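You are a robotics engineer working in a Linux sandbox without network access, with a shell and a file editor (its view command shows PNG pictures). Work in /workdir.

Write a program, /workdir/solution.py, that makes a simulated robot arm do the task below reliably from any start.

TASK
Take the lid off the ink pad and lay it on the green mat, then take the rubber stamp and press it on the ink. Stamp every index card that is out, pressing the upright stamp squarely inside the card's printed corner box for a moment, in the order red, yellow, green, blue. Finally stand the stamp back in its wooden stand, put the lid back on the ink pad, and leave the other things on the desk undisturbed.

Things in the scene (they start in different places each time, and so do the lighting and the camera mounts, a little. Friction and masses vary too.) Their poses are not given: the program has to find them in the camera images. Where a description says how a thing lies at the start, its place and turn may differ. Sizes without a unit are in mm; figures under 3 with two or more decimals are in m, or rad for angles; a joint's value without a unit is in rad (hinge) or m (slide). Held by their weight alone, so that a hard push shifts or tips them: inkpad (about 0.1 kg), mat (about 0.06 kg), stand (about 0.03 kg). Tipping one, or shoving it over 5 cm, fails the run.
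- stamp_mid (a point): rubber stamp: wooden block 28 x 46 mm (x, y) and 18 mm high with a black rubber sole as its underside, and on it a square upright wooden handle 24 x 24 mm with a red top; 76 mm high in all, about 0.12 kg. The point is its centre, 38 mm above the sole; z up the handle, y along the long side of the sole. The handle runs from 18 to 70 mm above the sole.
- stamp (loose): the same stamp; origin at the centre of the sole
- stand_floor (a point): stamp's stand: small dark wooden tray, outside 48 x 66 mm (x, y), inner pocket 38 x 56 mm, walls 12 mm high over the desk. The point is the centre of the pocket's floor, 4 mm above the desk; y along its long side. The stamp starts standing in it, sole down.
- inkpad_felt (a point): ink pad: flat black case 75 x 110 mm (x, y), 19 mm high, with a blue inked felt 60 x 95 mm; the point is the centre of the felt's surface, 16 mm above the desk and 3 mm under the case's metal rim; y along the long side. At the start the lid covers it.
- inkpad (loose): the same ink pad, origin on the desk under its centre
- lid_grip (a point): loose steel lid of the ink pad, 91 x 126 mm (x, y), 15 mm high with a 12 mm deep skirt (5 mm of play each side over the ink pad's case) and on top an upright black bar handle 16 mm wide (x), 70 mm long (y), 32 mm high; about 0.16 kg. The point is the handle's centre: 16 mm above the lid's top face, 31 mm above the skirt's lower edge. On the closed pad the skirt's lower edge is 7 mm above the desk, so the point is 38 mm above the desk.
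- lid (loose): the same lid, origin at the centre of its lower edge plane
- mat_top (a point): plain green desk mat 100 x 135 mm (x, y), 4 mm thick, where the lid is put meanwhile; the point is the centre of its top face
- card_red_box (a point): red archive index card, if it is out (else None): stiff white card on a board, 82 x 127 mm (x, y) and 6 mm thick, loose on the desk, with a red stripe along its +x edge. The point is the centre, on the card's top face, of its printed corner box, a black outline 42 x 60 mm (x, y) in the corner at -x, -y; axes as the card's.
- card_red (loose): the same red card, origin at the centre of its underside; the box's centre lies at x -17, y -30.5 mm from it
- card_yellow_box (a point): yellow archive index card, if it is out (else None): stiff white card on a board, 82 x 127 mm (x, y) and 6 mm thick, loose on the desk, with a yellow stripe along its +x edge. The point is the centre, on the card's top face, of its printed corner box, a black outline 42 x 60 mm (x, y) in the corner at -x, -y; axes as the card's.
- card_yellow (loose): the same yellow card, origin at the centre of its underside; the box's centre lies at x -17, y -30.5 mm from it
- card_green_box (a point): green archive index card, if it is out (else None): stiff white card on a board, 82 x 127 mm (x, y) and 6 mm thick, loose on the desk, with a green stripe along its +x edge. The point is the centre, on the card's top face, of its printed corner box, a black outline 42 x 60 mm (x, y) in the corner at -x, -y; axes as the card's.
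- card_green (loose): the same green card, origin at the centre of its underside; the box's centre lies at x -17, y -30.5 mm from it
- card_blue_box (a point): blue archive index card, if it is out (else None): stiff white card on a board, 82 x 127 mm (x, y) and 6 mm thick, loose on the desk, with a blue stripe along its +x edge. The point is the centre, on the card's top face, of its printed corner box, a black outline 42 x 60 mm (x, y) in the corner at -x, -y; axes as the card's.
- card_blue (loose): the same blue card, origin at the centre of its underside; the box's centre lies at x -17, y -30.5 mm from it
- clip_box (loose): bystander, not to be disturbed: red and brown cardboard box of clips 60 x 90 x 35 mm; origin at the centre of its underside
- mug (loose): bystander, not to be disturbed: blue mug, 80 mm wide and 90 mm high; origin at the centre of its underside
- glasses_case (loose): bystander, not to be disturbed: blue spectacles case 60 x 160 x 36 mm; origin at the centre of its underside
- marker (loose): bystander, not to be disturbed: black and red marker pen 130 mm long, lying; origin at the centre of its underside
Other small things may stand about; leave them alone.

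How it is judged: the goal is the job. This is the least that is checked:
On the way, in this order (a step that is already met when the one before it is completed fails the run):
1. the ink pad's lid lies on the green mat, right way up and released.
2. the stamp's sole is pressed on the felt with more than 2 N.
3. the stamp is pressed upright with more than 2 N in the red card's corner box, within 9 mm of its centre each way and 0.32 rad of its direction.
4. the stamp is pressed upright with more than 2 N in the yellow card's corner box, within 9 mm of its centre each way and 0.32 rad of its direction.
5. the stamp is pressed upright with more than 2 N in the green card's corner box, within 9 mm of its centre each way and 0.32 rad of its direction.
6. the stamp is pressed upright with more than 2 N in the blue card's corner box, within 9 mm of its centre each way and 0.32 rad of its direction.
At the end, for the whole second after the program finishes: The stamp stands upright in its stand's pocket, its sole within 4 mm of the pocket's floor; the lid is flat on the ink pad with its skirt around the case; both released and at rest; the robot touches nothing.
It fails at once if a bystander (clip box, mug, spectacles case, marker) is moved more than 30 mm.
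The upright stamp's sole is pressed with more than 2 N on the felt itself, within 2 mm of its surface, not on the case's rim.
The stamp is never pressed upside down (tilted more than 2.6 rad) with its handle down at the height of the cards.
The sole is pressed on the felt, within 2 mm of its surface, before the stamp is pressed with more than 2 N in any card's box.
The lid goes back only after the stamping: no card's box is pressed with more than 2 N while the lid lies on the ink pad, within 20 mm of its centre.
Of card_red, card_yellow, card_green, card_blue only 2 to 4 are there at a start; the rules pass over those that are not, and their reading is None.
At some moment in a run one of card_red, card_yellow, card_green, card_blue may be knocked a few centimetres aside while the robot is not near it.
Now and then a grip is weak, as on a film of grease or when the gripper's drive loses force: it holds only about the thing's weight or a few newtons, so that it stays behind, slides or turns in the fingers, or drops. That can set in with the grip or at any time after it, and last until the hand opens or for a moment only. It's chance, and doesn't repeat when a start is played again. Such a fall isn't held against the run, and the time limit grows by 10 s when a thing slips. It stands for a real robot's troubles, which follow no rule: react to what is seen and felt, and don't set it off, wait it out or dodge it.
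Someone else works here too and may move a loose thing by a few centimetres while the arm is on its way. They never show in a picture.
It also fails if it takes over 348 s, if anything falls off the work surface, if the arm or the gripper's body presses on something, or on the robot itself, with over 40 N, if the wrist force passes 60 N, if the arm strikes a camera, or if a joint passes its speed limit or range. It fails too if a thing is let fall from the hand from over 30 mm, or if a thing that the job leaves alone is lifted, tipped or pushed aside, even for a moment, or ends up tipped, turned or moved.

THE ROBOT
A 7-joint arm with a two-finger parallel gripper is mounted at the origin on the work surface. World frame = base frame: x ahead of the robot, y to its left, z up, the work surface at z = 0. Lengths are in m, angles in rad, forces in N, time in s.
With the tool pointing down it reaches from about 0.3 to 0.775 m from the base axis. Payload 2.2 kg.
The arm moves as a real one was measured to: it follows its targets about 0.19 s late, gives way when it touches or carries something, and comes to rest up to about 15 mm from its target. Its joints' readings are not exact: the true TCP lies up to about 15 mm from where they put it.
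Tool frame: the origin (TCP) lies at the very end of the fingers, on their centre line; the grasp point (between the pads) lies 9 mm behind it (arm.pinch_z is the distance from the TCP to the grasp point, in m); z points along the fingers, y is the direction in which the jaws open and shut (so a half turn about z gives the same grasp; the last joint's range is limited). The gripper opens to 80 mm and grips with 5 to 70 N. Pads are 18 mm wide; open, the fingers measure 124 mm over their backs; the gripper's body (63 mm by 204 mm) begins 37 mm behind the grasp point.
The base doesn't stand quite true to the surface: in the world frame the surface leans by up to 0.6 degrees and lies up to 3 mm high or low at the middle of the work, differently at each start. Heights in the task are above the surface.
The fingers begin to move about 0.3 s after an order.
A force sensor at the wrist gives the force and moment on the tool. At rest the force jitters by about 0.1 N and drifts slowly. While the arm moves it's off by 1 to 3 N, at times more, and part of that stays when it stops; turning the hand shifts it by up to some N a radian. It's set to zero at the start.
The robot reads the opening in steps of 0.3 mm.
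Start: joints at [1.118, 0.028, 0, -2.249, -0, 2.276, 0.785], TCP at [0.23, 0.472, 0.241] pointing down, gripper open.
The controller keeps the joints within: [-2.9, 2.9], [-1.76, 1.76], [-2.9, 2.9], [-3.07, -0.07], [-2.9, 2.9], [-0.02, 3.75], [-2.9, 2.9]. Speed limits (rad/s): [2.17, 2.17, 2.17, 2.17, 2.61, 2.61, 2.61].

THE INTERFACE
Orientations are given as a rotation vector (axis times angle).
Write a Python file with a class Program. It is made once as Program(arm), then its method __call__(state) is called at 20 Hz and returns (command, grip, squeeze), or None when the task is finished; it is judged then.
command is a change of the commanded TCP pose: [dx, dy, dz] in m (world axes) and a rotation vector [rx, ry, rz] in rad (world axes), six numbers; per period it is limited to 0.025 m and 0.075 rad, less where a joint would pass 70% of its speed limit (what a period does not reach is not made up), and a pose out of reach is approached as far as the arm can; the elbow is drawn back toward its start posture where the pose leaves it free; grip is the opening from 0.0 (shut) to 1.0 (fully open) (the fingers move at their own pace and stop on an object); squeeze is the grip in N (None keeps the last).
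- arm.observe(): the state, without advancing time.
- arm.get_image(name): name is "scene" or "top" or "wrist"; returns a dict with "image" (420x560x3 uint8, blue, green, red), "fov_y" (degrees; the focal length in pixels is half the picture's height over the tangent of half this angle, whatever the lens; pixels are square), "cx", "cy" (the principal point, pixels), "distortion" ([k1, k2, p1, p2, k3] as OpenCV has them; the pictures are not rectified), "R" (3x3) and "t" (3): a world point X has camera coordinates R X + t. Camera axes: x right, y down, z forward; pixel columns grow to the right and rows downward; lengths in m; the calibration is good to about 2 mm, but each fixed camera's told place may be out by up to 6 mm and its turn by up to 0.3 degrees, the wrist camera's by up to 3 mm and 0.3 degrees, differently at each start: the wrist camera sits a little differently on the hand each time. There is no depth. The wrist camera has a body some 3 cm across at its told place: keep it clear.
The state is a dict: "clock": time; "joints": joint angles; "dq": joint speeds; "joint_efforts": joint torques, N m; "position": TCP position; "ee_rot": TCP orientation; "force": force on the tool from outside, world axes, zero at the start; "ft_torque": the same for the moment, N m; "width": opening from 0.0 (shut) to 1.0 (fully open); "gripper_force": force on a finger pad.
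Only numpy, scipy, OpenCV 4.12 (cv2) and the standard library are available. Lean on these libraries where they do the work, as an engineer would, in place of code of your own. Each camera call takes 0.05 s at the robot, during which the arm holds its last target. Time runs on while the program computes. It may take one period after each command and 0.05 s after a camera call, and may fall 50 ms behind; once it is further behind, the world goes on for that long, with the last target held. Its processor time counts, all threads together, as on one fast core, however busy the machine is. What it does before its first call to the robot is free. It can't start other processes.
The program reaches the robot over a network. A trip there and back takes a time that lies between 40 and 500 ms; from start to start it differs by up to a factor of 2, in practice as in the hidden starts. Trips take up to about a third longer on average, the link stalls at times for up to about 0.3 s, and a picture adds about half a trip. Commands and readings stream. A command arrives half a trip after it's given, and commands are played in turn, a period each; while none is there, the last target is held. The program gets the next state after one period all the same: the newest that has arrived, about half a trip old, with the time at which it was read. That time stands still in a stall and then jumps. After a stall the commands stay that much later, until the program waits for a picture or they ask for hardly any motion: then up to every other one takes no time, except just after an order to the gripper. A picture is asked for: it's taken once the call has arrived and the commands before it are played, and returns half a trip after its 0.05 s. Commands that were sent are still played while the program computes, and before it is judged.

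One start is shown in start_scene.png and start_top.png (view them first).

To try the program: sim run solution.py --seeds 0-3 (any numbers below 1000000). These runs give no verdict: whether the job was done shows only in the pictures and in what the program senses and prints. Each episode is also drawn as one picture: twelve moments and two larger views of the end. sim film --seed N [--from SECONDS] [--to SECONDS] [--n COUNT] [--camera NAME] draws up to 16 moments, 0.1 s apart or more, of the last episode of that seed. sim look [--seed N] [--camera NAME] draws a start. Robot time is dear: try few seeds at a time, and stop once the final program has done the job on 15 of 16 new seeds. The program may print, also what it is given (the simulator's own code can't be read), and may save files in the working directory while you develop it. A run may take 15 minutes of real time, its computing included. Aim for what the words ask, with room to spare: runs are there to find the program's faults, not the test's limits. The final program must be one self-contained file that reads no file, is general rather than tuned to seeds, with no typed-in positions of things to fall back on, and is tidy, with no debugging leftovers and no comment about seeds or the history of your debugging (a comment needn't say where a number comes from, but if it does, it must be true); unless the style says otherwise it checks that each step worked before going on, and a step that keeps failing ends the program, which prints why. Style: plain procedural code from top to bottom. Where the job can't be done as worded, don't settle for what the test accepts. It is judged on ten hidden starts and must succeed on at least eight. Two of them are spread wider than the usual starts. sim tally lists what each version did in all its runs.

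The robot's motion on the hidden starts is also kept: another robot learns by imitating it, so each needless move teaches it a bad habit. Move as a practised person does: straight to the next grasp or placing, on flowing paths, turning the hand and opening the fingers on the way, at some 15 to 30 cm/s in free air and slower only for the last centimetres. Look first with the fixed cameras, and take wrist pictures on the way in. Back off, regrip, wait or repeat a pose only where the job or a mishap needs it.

View /workdir/start_scene.png

View /workdir/start_top.png

```bash
cd /workdir; ls -la; sim --help; sim run --help; sim look --help; sim film --help; nproc; python3 -c "import cv2,scipy,numpy;print(cv2.__version__,scipy.__version__,numpy.__version__)"
```

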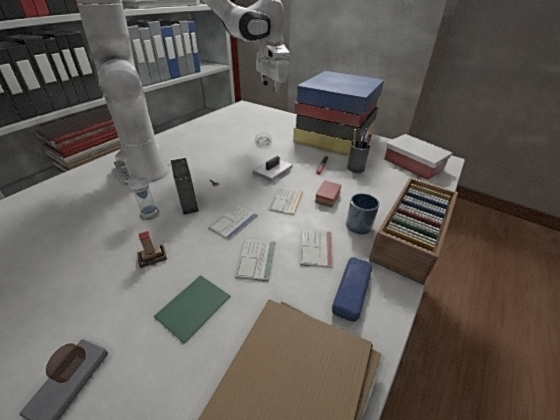

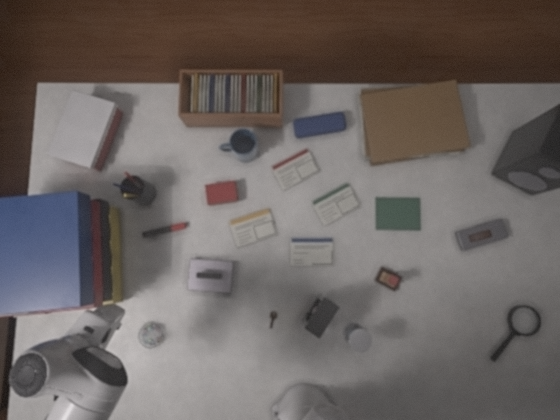

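```text
total 612
drwxr-xr-x  3 agent agent   4096 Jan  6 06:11 .
drwxr-xr-x 23 root  root    4096 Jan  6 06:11 ..
drwxr-xr-x  2 agent agent   4096 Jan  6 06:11 pics
-rw-r--r--  1 agent agent 334128 Jan  1  1970 start_scene.png
-rw-r--r--  1 agent agent 275806 Jan  1  1970 start_top.png
usage: sim [-h] {run,look,film,tally} ...

positional arguments:
  {run,look,film,tally}

options:
  -h, --help            show this help message and exit
usage: sim run [-h] [--seeds SEEDS] [--film] program

positional arguments:
  program

options:
  -h, --help     show this help message and exit
  --seeds SEEDS
  --film
usage: sim look [-h] [--seed SEED] [--camera CAMERA]

options:
  -h, --help       show this help message and exit
  --seed SEED
  --camera CAMERA
usage: sim film [-h] [--seed SEED] [--from START] [--to STOP] [--n N]
                [--camera CAMERA]

options:
  -h, --help       show this help message and exit
  --seed SEED
  --from START
  --to STOP
  --n N
  --camera CAMERA
4
4.12.0 1.16.1 2.3.5
```

```bash
cd /workdir; mkdir -p dev data; cat > dev/grab.py <<'E'
import numpy as np, pickle, time, os
class Program:
    def __init__(s, arm):
        s.arm=arm
    def __call__(s, st):
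        print(st, s.arm.pinch_z, [a for a in dir(s.arm) if a[0]!='_'])
        d={}
        for n in ('top','scene','wrist'):
            d[n]=s.arm.get_image(n); print(n, s.arm.observe()['clock'],{k:np.round(v,4).tolist() for k,v in d[n].items() if k!='image'})
        d['st']=st
        pickle.dump(d,open('/workdir/data/s_%d.pkl'%int(time.time()*1000),'wb'))
        return None
E
time sim run dev/grab.py --seeds 0-1; ls data pics
```

```text
seed 0: ran (2.38 s)
  peaks (forces smoothed over 0.04 s; joint_speed as a share of its limit): {'wrist_N': 0.04, 'joint_speed': 0.0}
  printed:
    {'clock': 0.0, 'joints': array([ 1.11789655e+00,  2.66797467e-02, -1.10245163e-03, -2.24810973e+00,
            2.76064658e-08,  2.27646260e+00,  7.85406455e-01]), 'dq': array([-2.82912660e-03, -7.58278271e-04, -2.16886014e-03,  3.30926082e-05,
            1.28107169e-03,  4.14421775e-03,  4.57524227e-04]), 'joint_efforts': array([  0.06686737, -28.9981024 ,   0.16453324,  20.61302048,
             0.46465811,   2.19471633,  -0.05218869]), 'position': array([0.2304141 , 0.47215366, 0.24197062]), 'ee_rot': array([-2.66367812e+00, -1.66403293e+00, -2.25278991e-03]), 'force': array([0., 0., 0.]), 'ft_torque': array([-0.00190081, -0.00122952, -0.00285913]), 'gripper_force': 0.0, 'width': 0.9994285714285716} 0.0088 ['PlanningError', 'get_image', 'observe', 'pinch_z']
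    top 0.2417 {'fov_y': 54.8642, 'cx': 281.9575, 'cy': 211.0752, 'distortion': [0.0126, 0.0, 0.0, 0.0, 0.0], 'R': [[-0.0073, -1.0, -0.0037], [-0.9904, 0.0078, -0.1379], [0.1379, 0.0026, -0.9904]], 't': [0.0549, 0.5751, 1.121]}
    scene 0.6167 {'fov_y': 74.0, 'cx': 284.0552, 'cy': 206.0411, 'distortion': [-0.0486, 0.0, 0.0, 0.0, 0.0], 'R': [[0.8346, 0.5508, 0.0037], [0.3646, -0.5473, -0.7534], [-0.4129, 0.6301, -0.6576]], 't': [-0.5036, -0.1294, 1.0262]}
    wrist 0.95 {'fov_y': 63.8448, 'cx': 280.174, 'cy': 208.812, 'distortion': [-0.0784, 0.0, 0.0, 0.0, 0.0], 'R': [[0.8986, -0.4387, -0.0002], [-0.4086, -0.8371, 0.3638], [-0.1598, -0.3269, -0.9315]], 't': [-0.0097, 0.4425, 0.5325]}
seed 1: ran (2.16 s)
  peaks (forces smoothed over 0.04 s; joint_speed as a share of its limit): {'wrist_N': 0.04, 'joint_speed': 0.0}
  printed:
    {'clock': 0.0, 'joints': array([ 1.11790064e+00,  2.66894686e-02, -1.11280919e-03, -2.24811211e+00,
            1.06915019e-06,  2.27647607e+00,  7.85398375e-01]), 'dq': array([-0.00243153,  0.00032675,  0.0030515 ,  0.00203077,  0.00152401,
            0.00191166,  0.00134488]), 'joint_efforts': array([-7.76252555e-02, -2.87889812e+01,  2.81794800e-02,  2.07175282e+01,
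            4.77592216e-01,  2.21428273e+00, -5.26238820e-02]), 'position': array([0.23041746, 0.47215325, 0.24196567]), 'ee_rot': array([-2.66367620e+00, -1.66403385e+00, -2.25419835e-03]), 'force': array([0., 0., 0.]), 'ft_torque': array([ 0.00282141, -0.00645526,  0.00190986]), 'gripper_force': 0.0, 'width': 0.9994285714285716} 0.0088 ['PlanningError', 'get_image', 'observe', 'pinch_z']
    top 0.2167 {'fov_y': 54.8642, 'cx': 281.9575, 'cy': 211.0752, 'distortion': [0.0126, 0.0, 0.0, 0.0, 0.0], 'R': [[-0.02, -0.9998, -0.003], [-0.9901, 0.0202, -0.1388], [0.1388, 0.0002, -0.9903]], 't': [0.0772, 0.5701, 1.1412]}
    scene 0.4667 {'fov_y': 74.0, 'cx': 284.0552, 'cy': 206.0411, 'distortion': [-0.0486, 0.0, 0.0, 0.0, 0.0], 'R': [[0.844, 0.5363, 0.0001], [0.3303, -0.5196, -0.788], [-0.4225, 0.6651, -0.6157]], 't': [-0.5127, -0.1104, 1.0157]}
    wrist 0.7333 {'fov_y': 63.8448, 'cx': 280.174, 'cy': 208.812, 'distortion': [-0.0784, 0.0, 0.0, 0.0, 0.0], 'R': [[0.8986, -0.4387, -0.0002], [-0.4086, -0.8371, 0.3638], [-0.1598, -0.3269, -0.9315]], 't': [-0.0097, 0.4425, 0.5325]}
2 run
data:
s_1799215935157.pkl
s_1799215935628.pkl

pics:

real	0m12.961s
user	0m0.047s
sys	0m0.004s
```

```bash
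cd /workdir; rm data/*; sed -i '/print(st,/d; s/; print(n.*//' dev/grab.py; sim run dev/grab.py --seeds 0-23 | grep -v peaks | head -30; ls data pics; cat > dev/mont.py <<'E'
import pickle,glob,cv2,numpy as np
fs=sorted(glob.glob('data/s_*.pkl'))
D=[pickle.load(open(f,'rb')) for f in fs]
for k in range(0,len(D),12):
  for n in ('top','scene'):
    ims=[d[n]['image'] for d in D[k:k+12]]
    cv2.imwrite(f'pics/m_{n}{k}.png',np.vstack([np.hstack(ims[i:i+3]) for i in range(0,12,3)]))
cv2.imwrite('pics/w.png',np.hstack([d['wrist']['image'] for d in D[:3]]))
E
python3 dev/mont.py
```

```text
seed 0: ran (2.38 s)
seed 1: ran (2.16 s)
seed 2: ran (2.31 s)
seed 3: ran (2.32 s)
seed 4: ran (2.38 s)
seed 5: ran (2.16 s)
seed 6: ran (2.28 s)
seed 7: ran (2.02 s)
seed 8: ran (2.43 s)
seed 9: ran (2.41 s)
seed 10: ran (2.17 s)
seed 11: ran (2.16 s)
seed 12: ran (2.31 s)
seed 13: ran (2.14 s)
seed 14: ran (1.99 s)
seed 15: ran (2.15 s)
seed 16: ran (2.13 s)
seed 17: ran (2.01 s)
seed 18: ran (2.09 s)
seed 19: ran (2.2 s)
seed 20: ran (1.97 s)
seed 21: ran (1.97 s)
seed 22: ran (2.33 s)
seed 23: ran (2.15 s)
24 run
data:
s_1799215946330.pkl
s_1799215946607.pkl
s_1799215950713.pkl
s_1799215950723.pkl
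s_1799215955023.pkl
s_1799215955306.pkl
s_1799215957897.pkl
s_1799215958468.pkl
s_1799215961604.pkl
s_1799215961960.pkl
s_1799215964694.pkl
s_1799215964921.pkl
s_1799215967918.pkl
s_1799215968032.pkl
s_1799215970528.pkl
s_1799215971234.pkl
s_1799215974213.pkl
s_1799215974578.pkl
s_1799215977051.pkl
s_1799215977492.pkl
s_1799215980164.pkl
s_1799215980728.pkl
s_1799215982460.pkl
s_1799215982759.pkl

pics:
```

View /workdir/pics/m_top0.png

View /workdir/pics/m_top12.png

View /workdir/pics/m_scene0.png

View /workdir/pics/w.png

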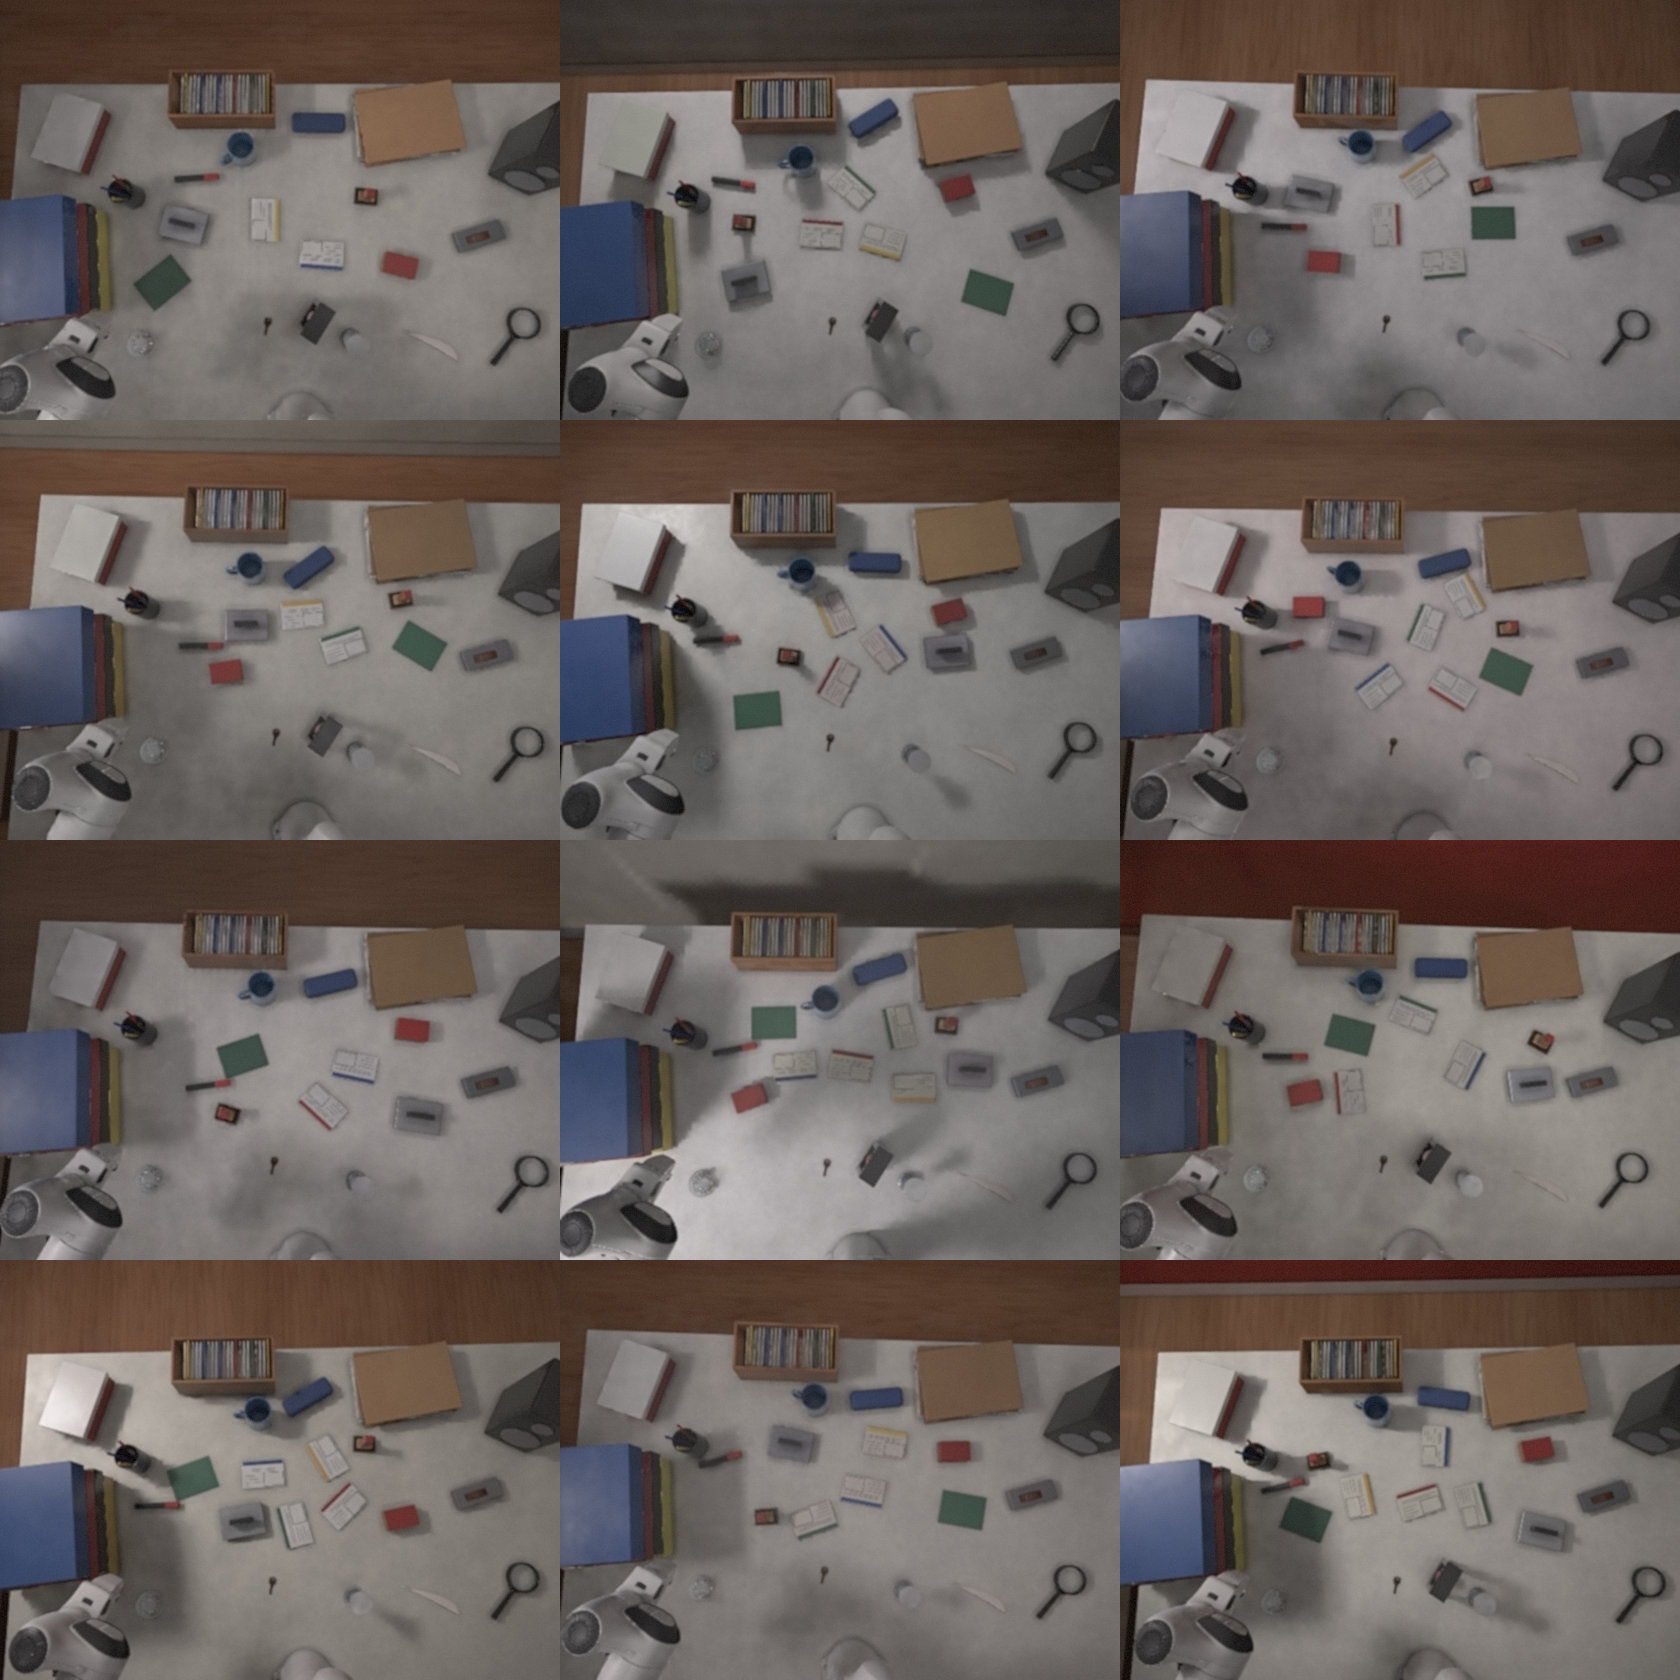

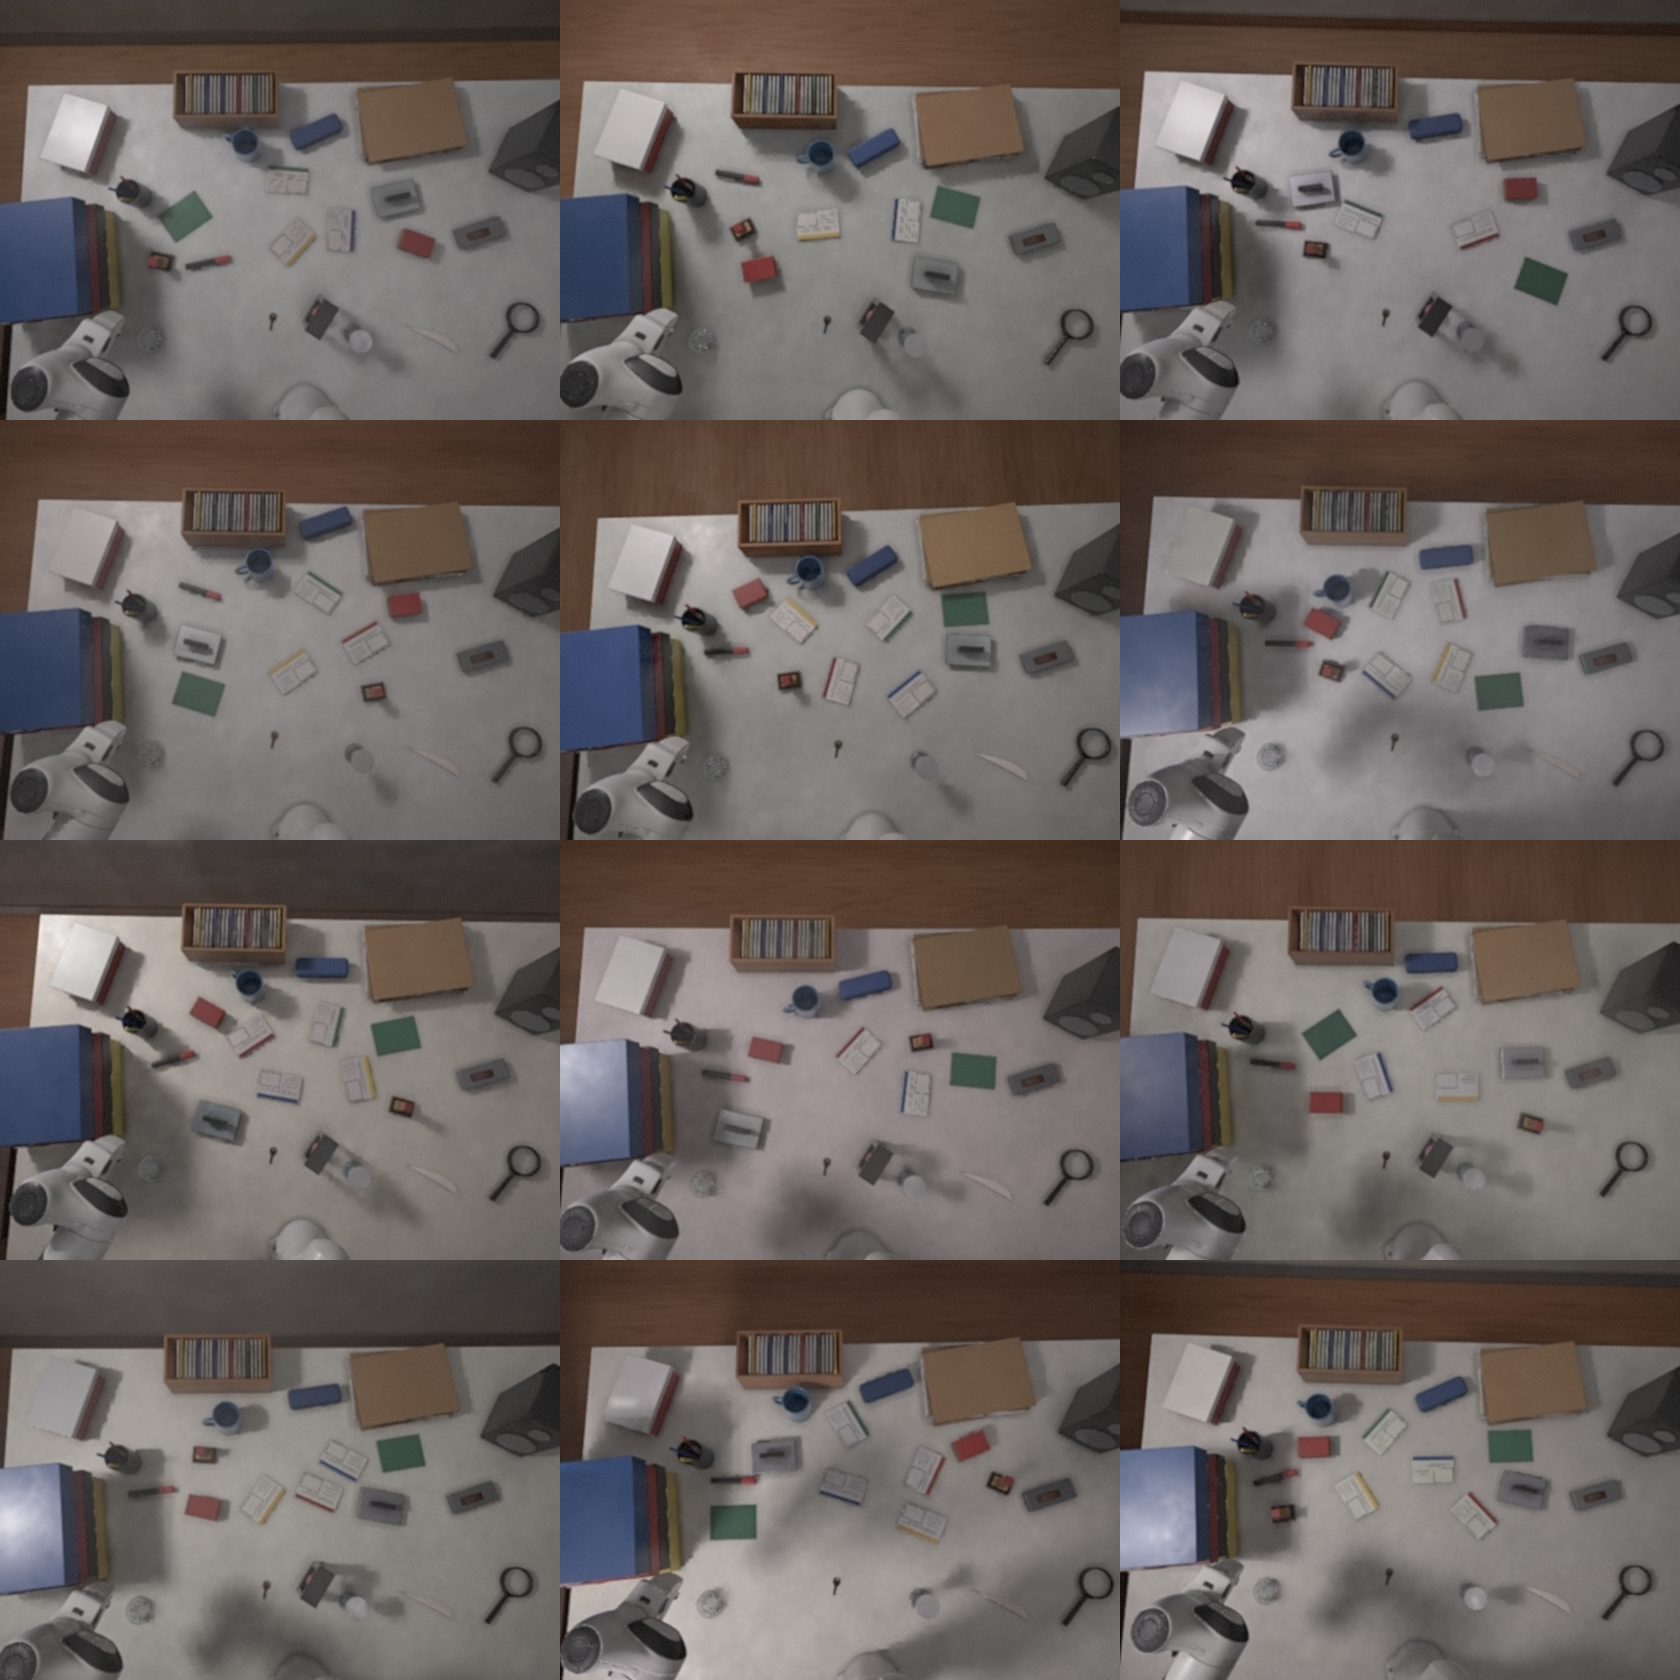

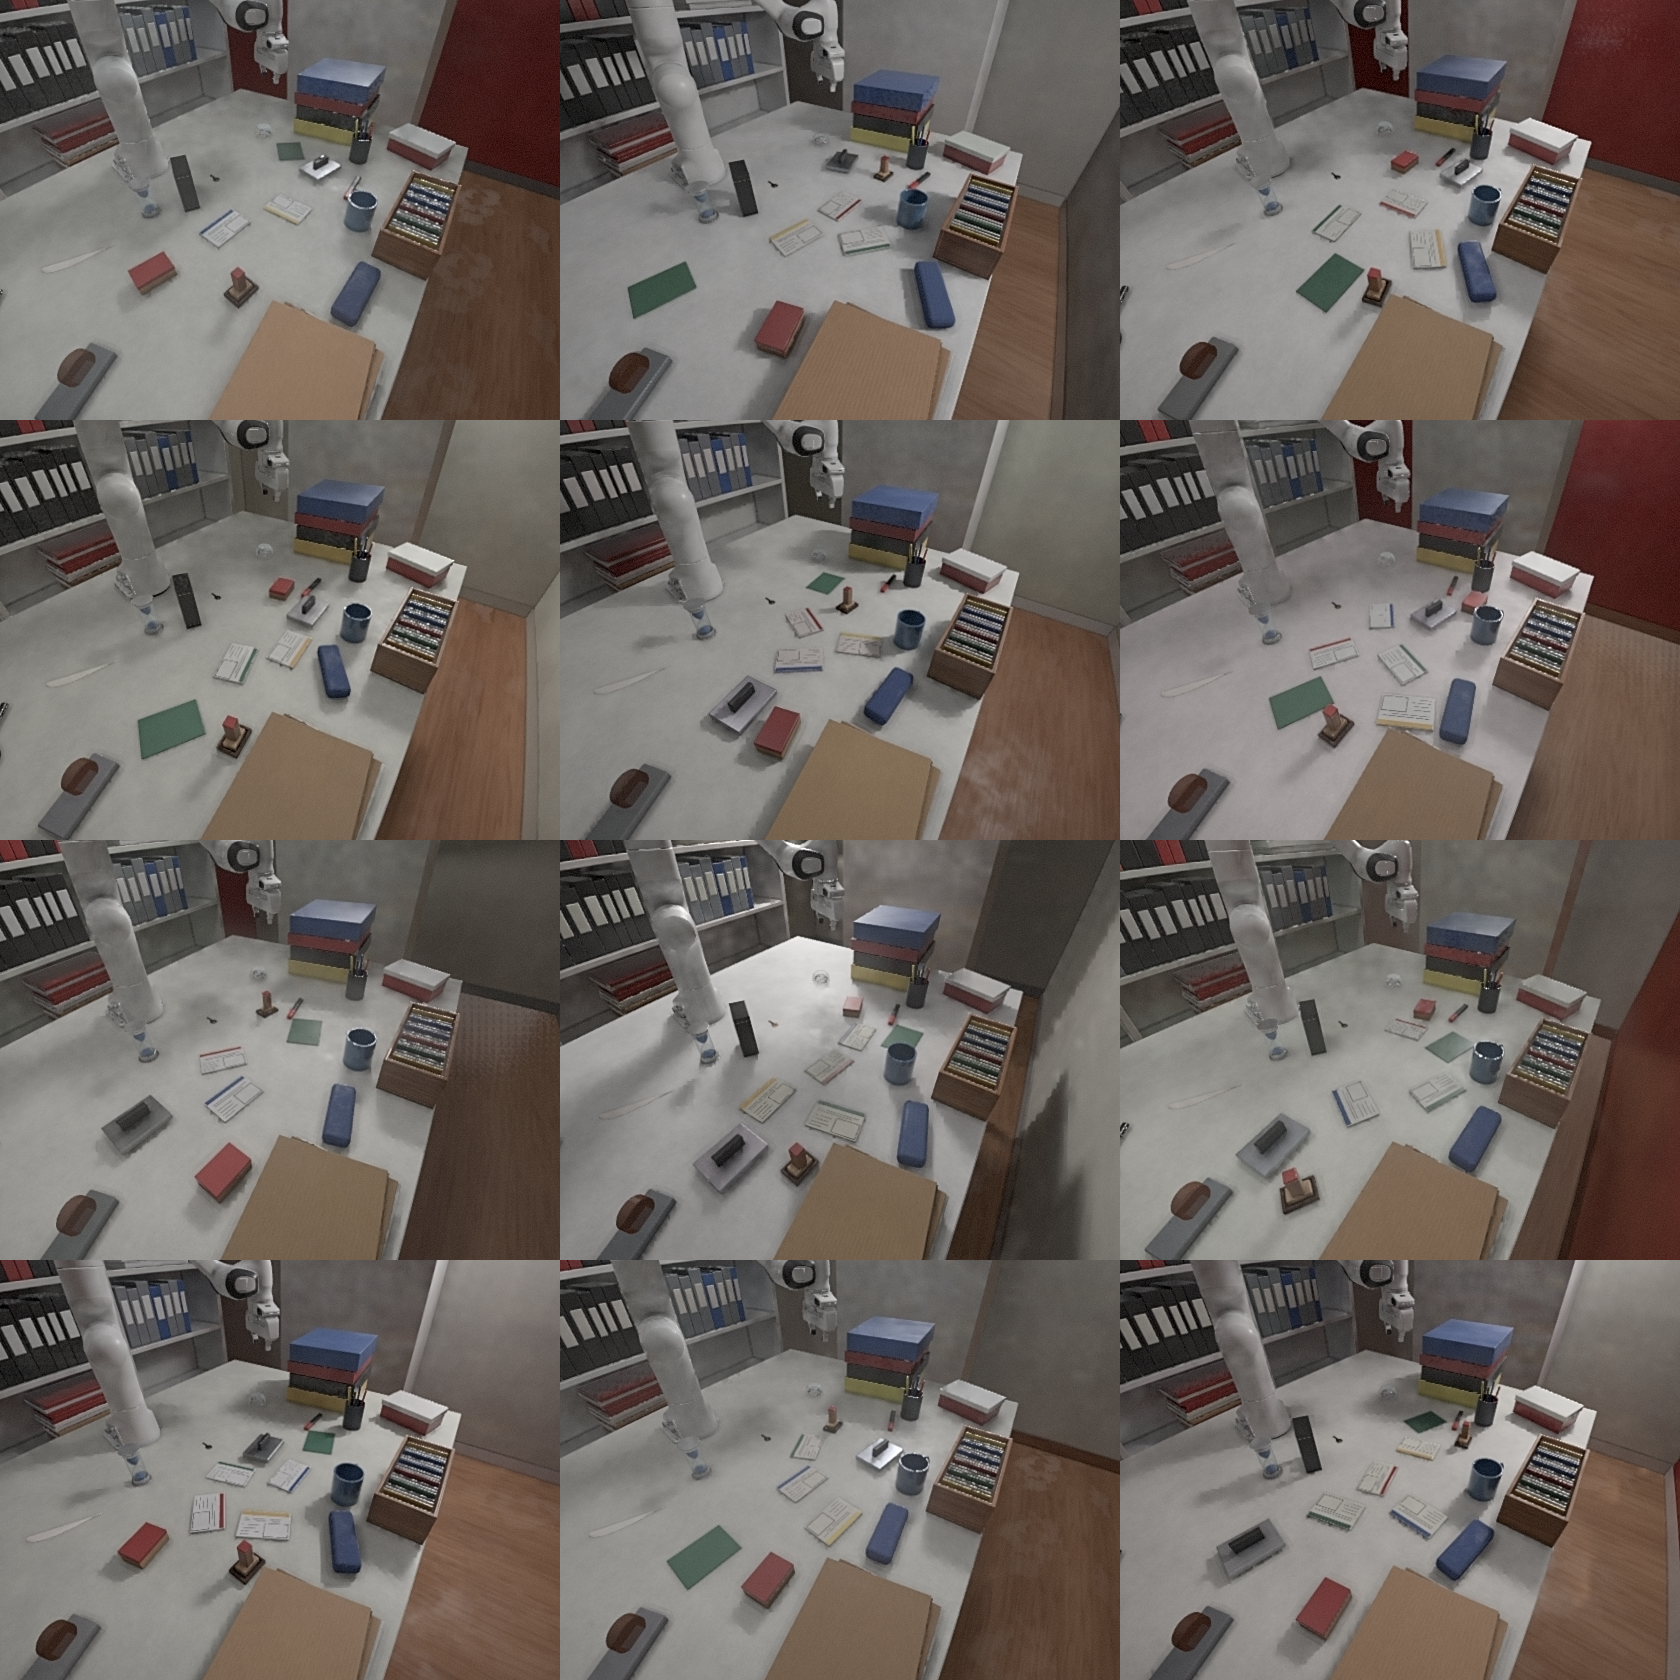

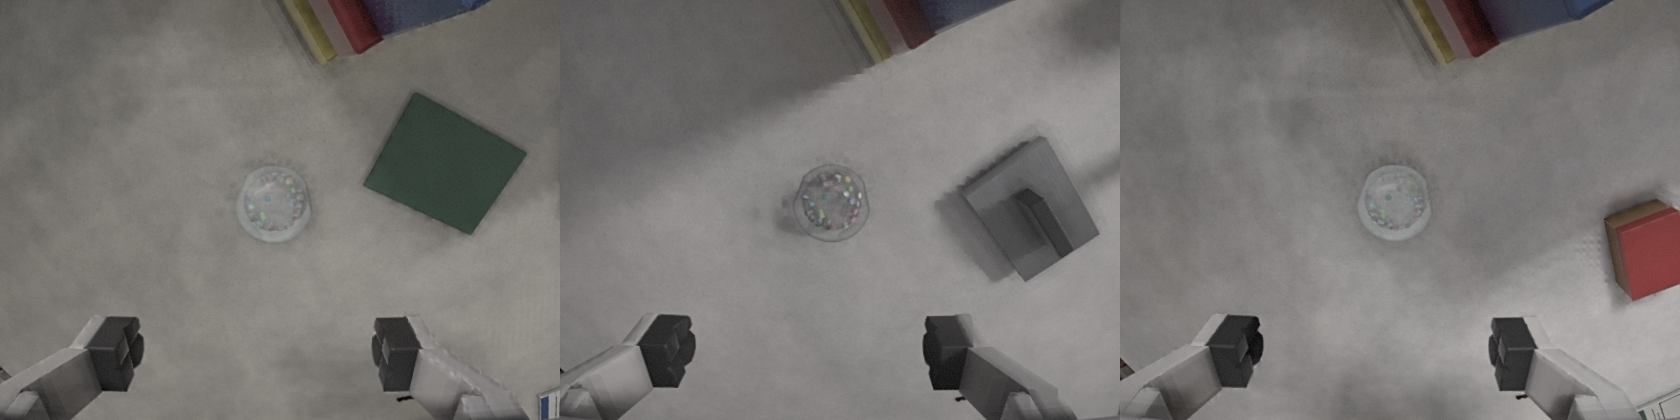

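```bash
cd /workdir; cat > dev/rect.py <<'E'
import pickle,glob,cv2,numpy as np
from scipy.spatial.transform import Rotation as Ro
fs=sorted(glob.glob('data/s_*.pkl'))
D=[pickle.load(open(f,'rb')) for f in fs]
def proj(c,X):
    P=X@np.array(c['R']).T+c['t']; f=210/np.tan(np.radians(c['fov_y'])/2)
    u=P[...,:2]/P[...,2:]; r=(u**2).sum(-1,keepdims=True)
    return u*(1+c['distortion'][0]*r)*f+[c['cx'],c['cy']]
x,y=np.meshgrid(np.arange(.85,.15,-.001),np.arange(.6,-.6,-.001),indexing='ij')
X=np.stack([x,y,x*0+.006],-1)
out=[]
for i in (4,22):
  o=[]
  for n in('top','scene'):
    u=proj(D[i][n],X).astype('f4'); im=cv2.remap(D[i][n]['image'],u,None,cv2.INTER_CUBIC); im=cv2.convertScaleAbs(im,alpha=1.4)
    for r in (300,775): cv2.circle(im,(600,850),r,(0,255,255))
    o.append(im)
  cv2.imwrite(f'pics/r{i}.png',np.vstack(o))
for d in D[:5]:
  c=d['wrist'];s=d['st'];R=Ro.from_rotvec(s['ee_rot']).as_matrix()
  C=-np.array(c['R']).T@c['t']; print(R.T@(C-s['position']), np.round(np.array(c['R'])@R,4).tolist())
for n in ('top','scene'): print(-np.array(D[0][n]['R']).T@D[0][n]['t'])
E
python3 dev/rect.py
```

View /workdir/pics/r4.png

```text
[ 0.08073003  0.00985254 -0.09293326] [[-0.0001, 1.0, 0.0003], [-0.9309, -0.0, -0.3654], [-0.3654, -0.0003, 0.9309]]
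[ 0.08072942  0.0098547  -0.09293469] [[-0.0001, 1.0, 0.0003], [-0.9308, -0.0, -0.3654], [-0.3654, -0.0003, 0.9308]]
[ 0.0807303   0.00985943 -0.09292904] [[-0.0002, 1.0, 0.0003], [-0.9308, -0.0001, -0.3654], [-0.3654, -0.0003, 0.9308]]
[ 0.08072933  0.00985219 -0.09293368] [[-0.0001, 1.0, 0.0003], [-0.9308, -0.0, -0.3654], [-0.3654, -0.0003, 0.9308]]
[ 0.08073395  0.00985471 -0.09293288] [[-0.0002, 1.0, 0.0003], [-0.9309, -0.0001, -0.3654], [-0.3654, -0.0003, 0.9309]]
[0.41533911 0.04755529 1.18983976]
[ 0.89123808 -0.44004086  0.5791806 ]
```

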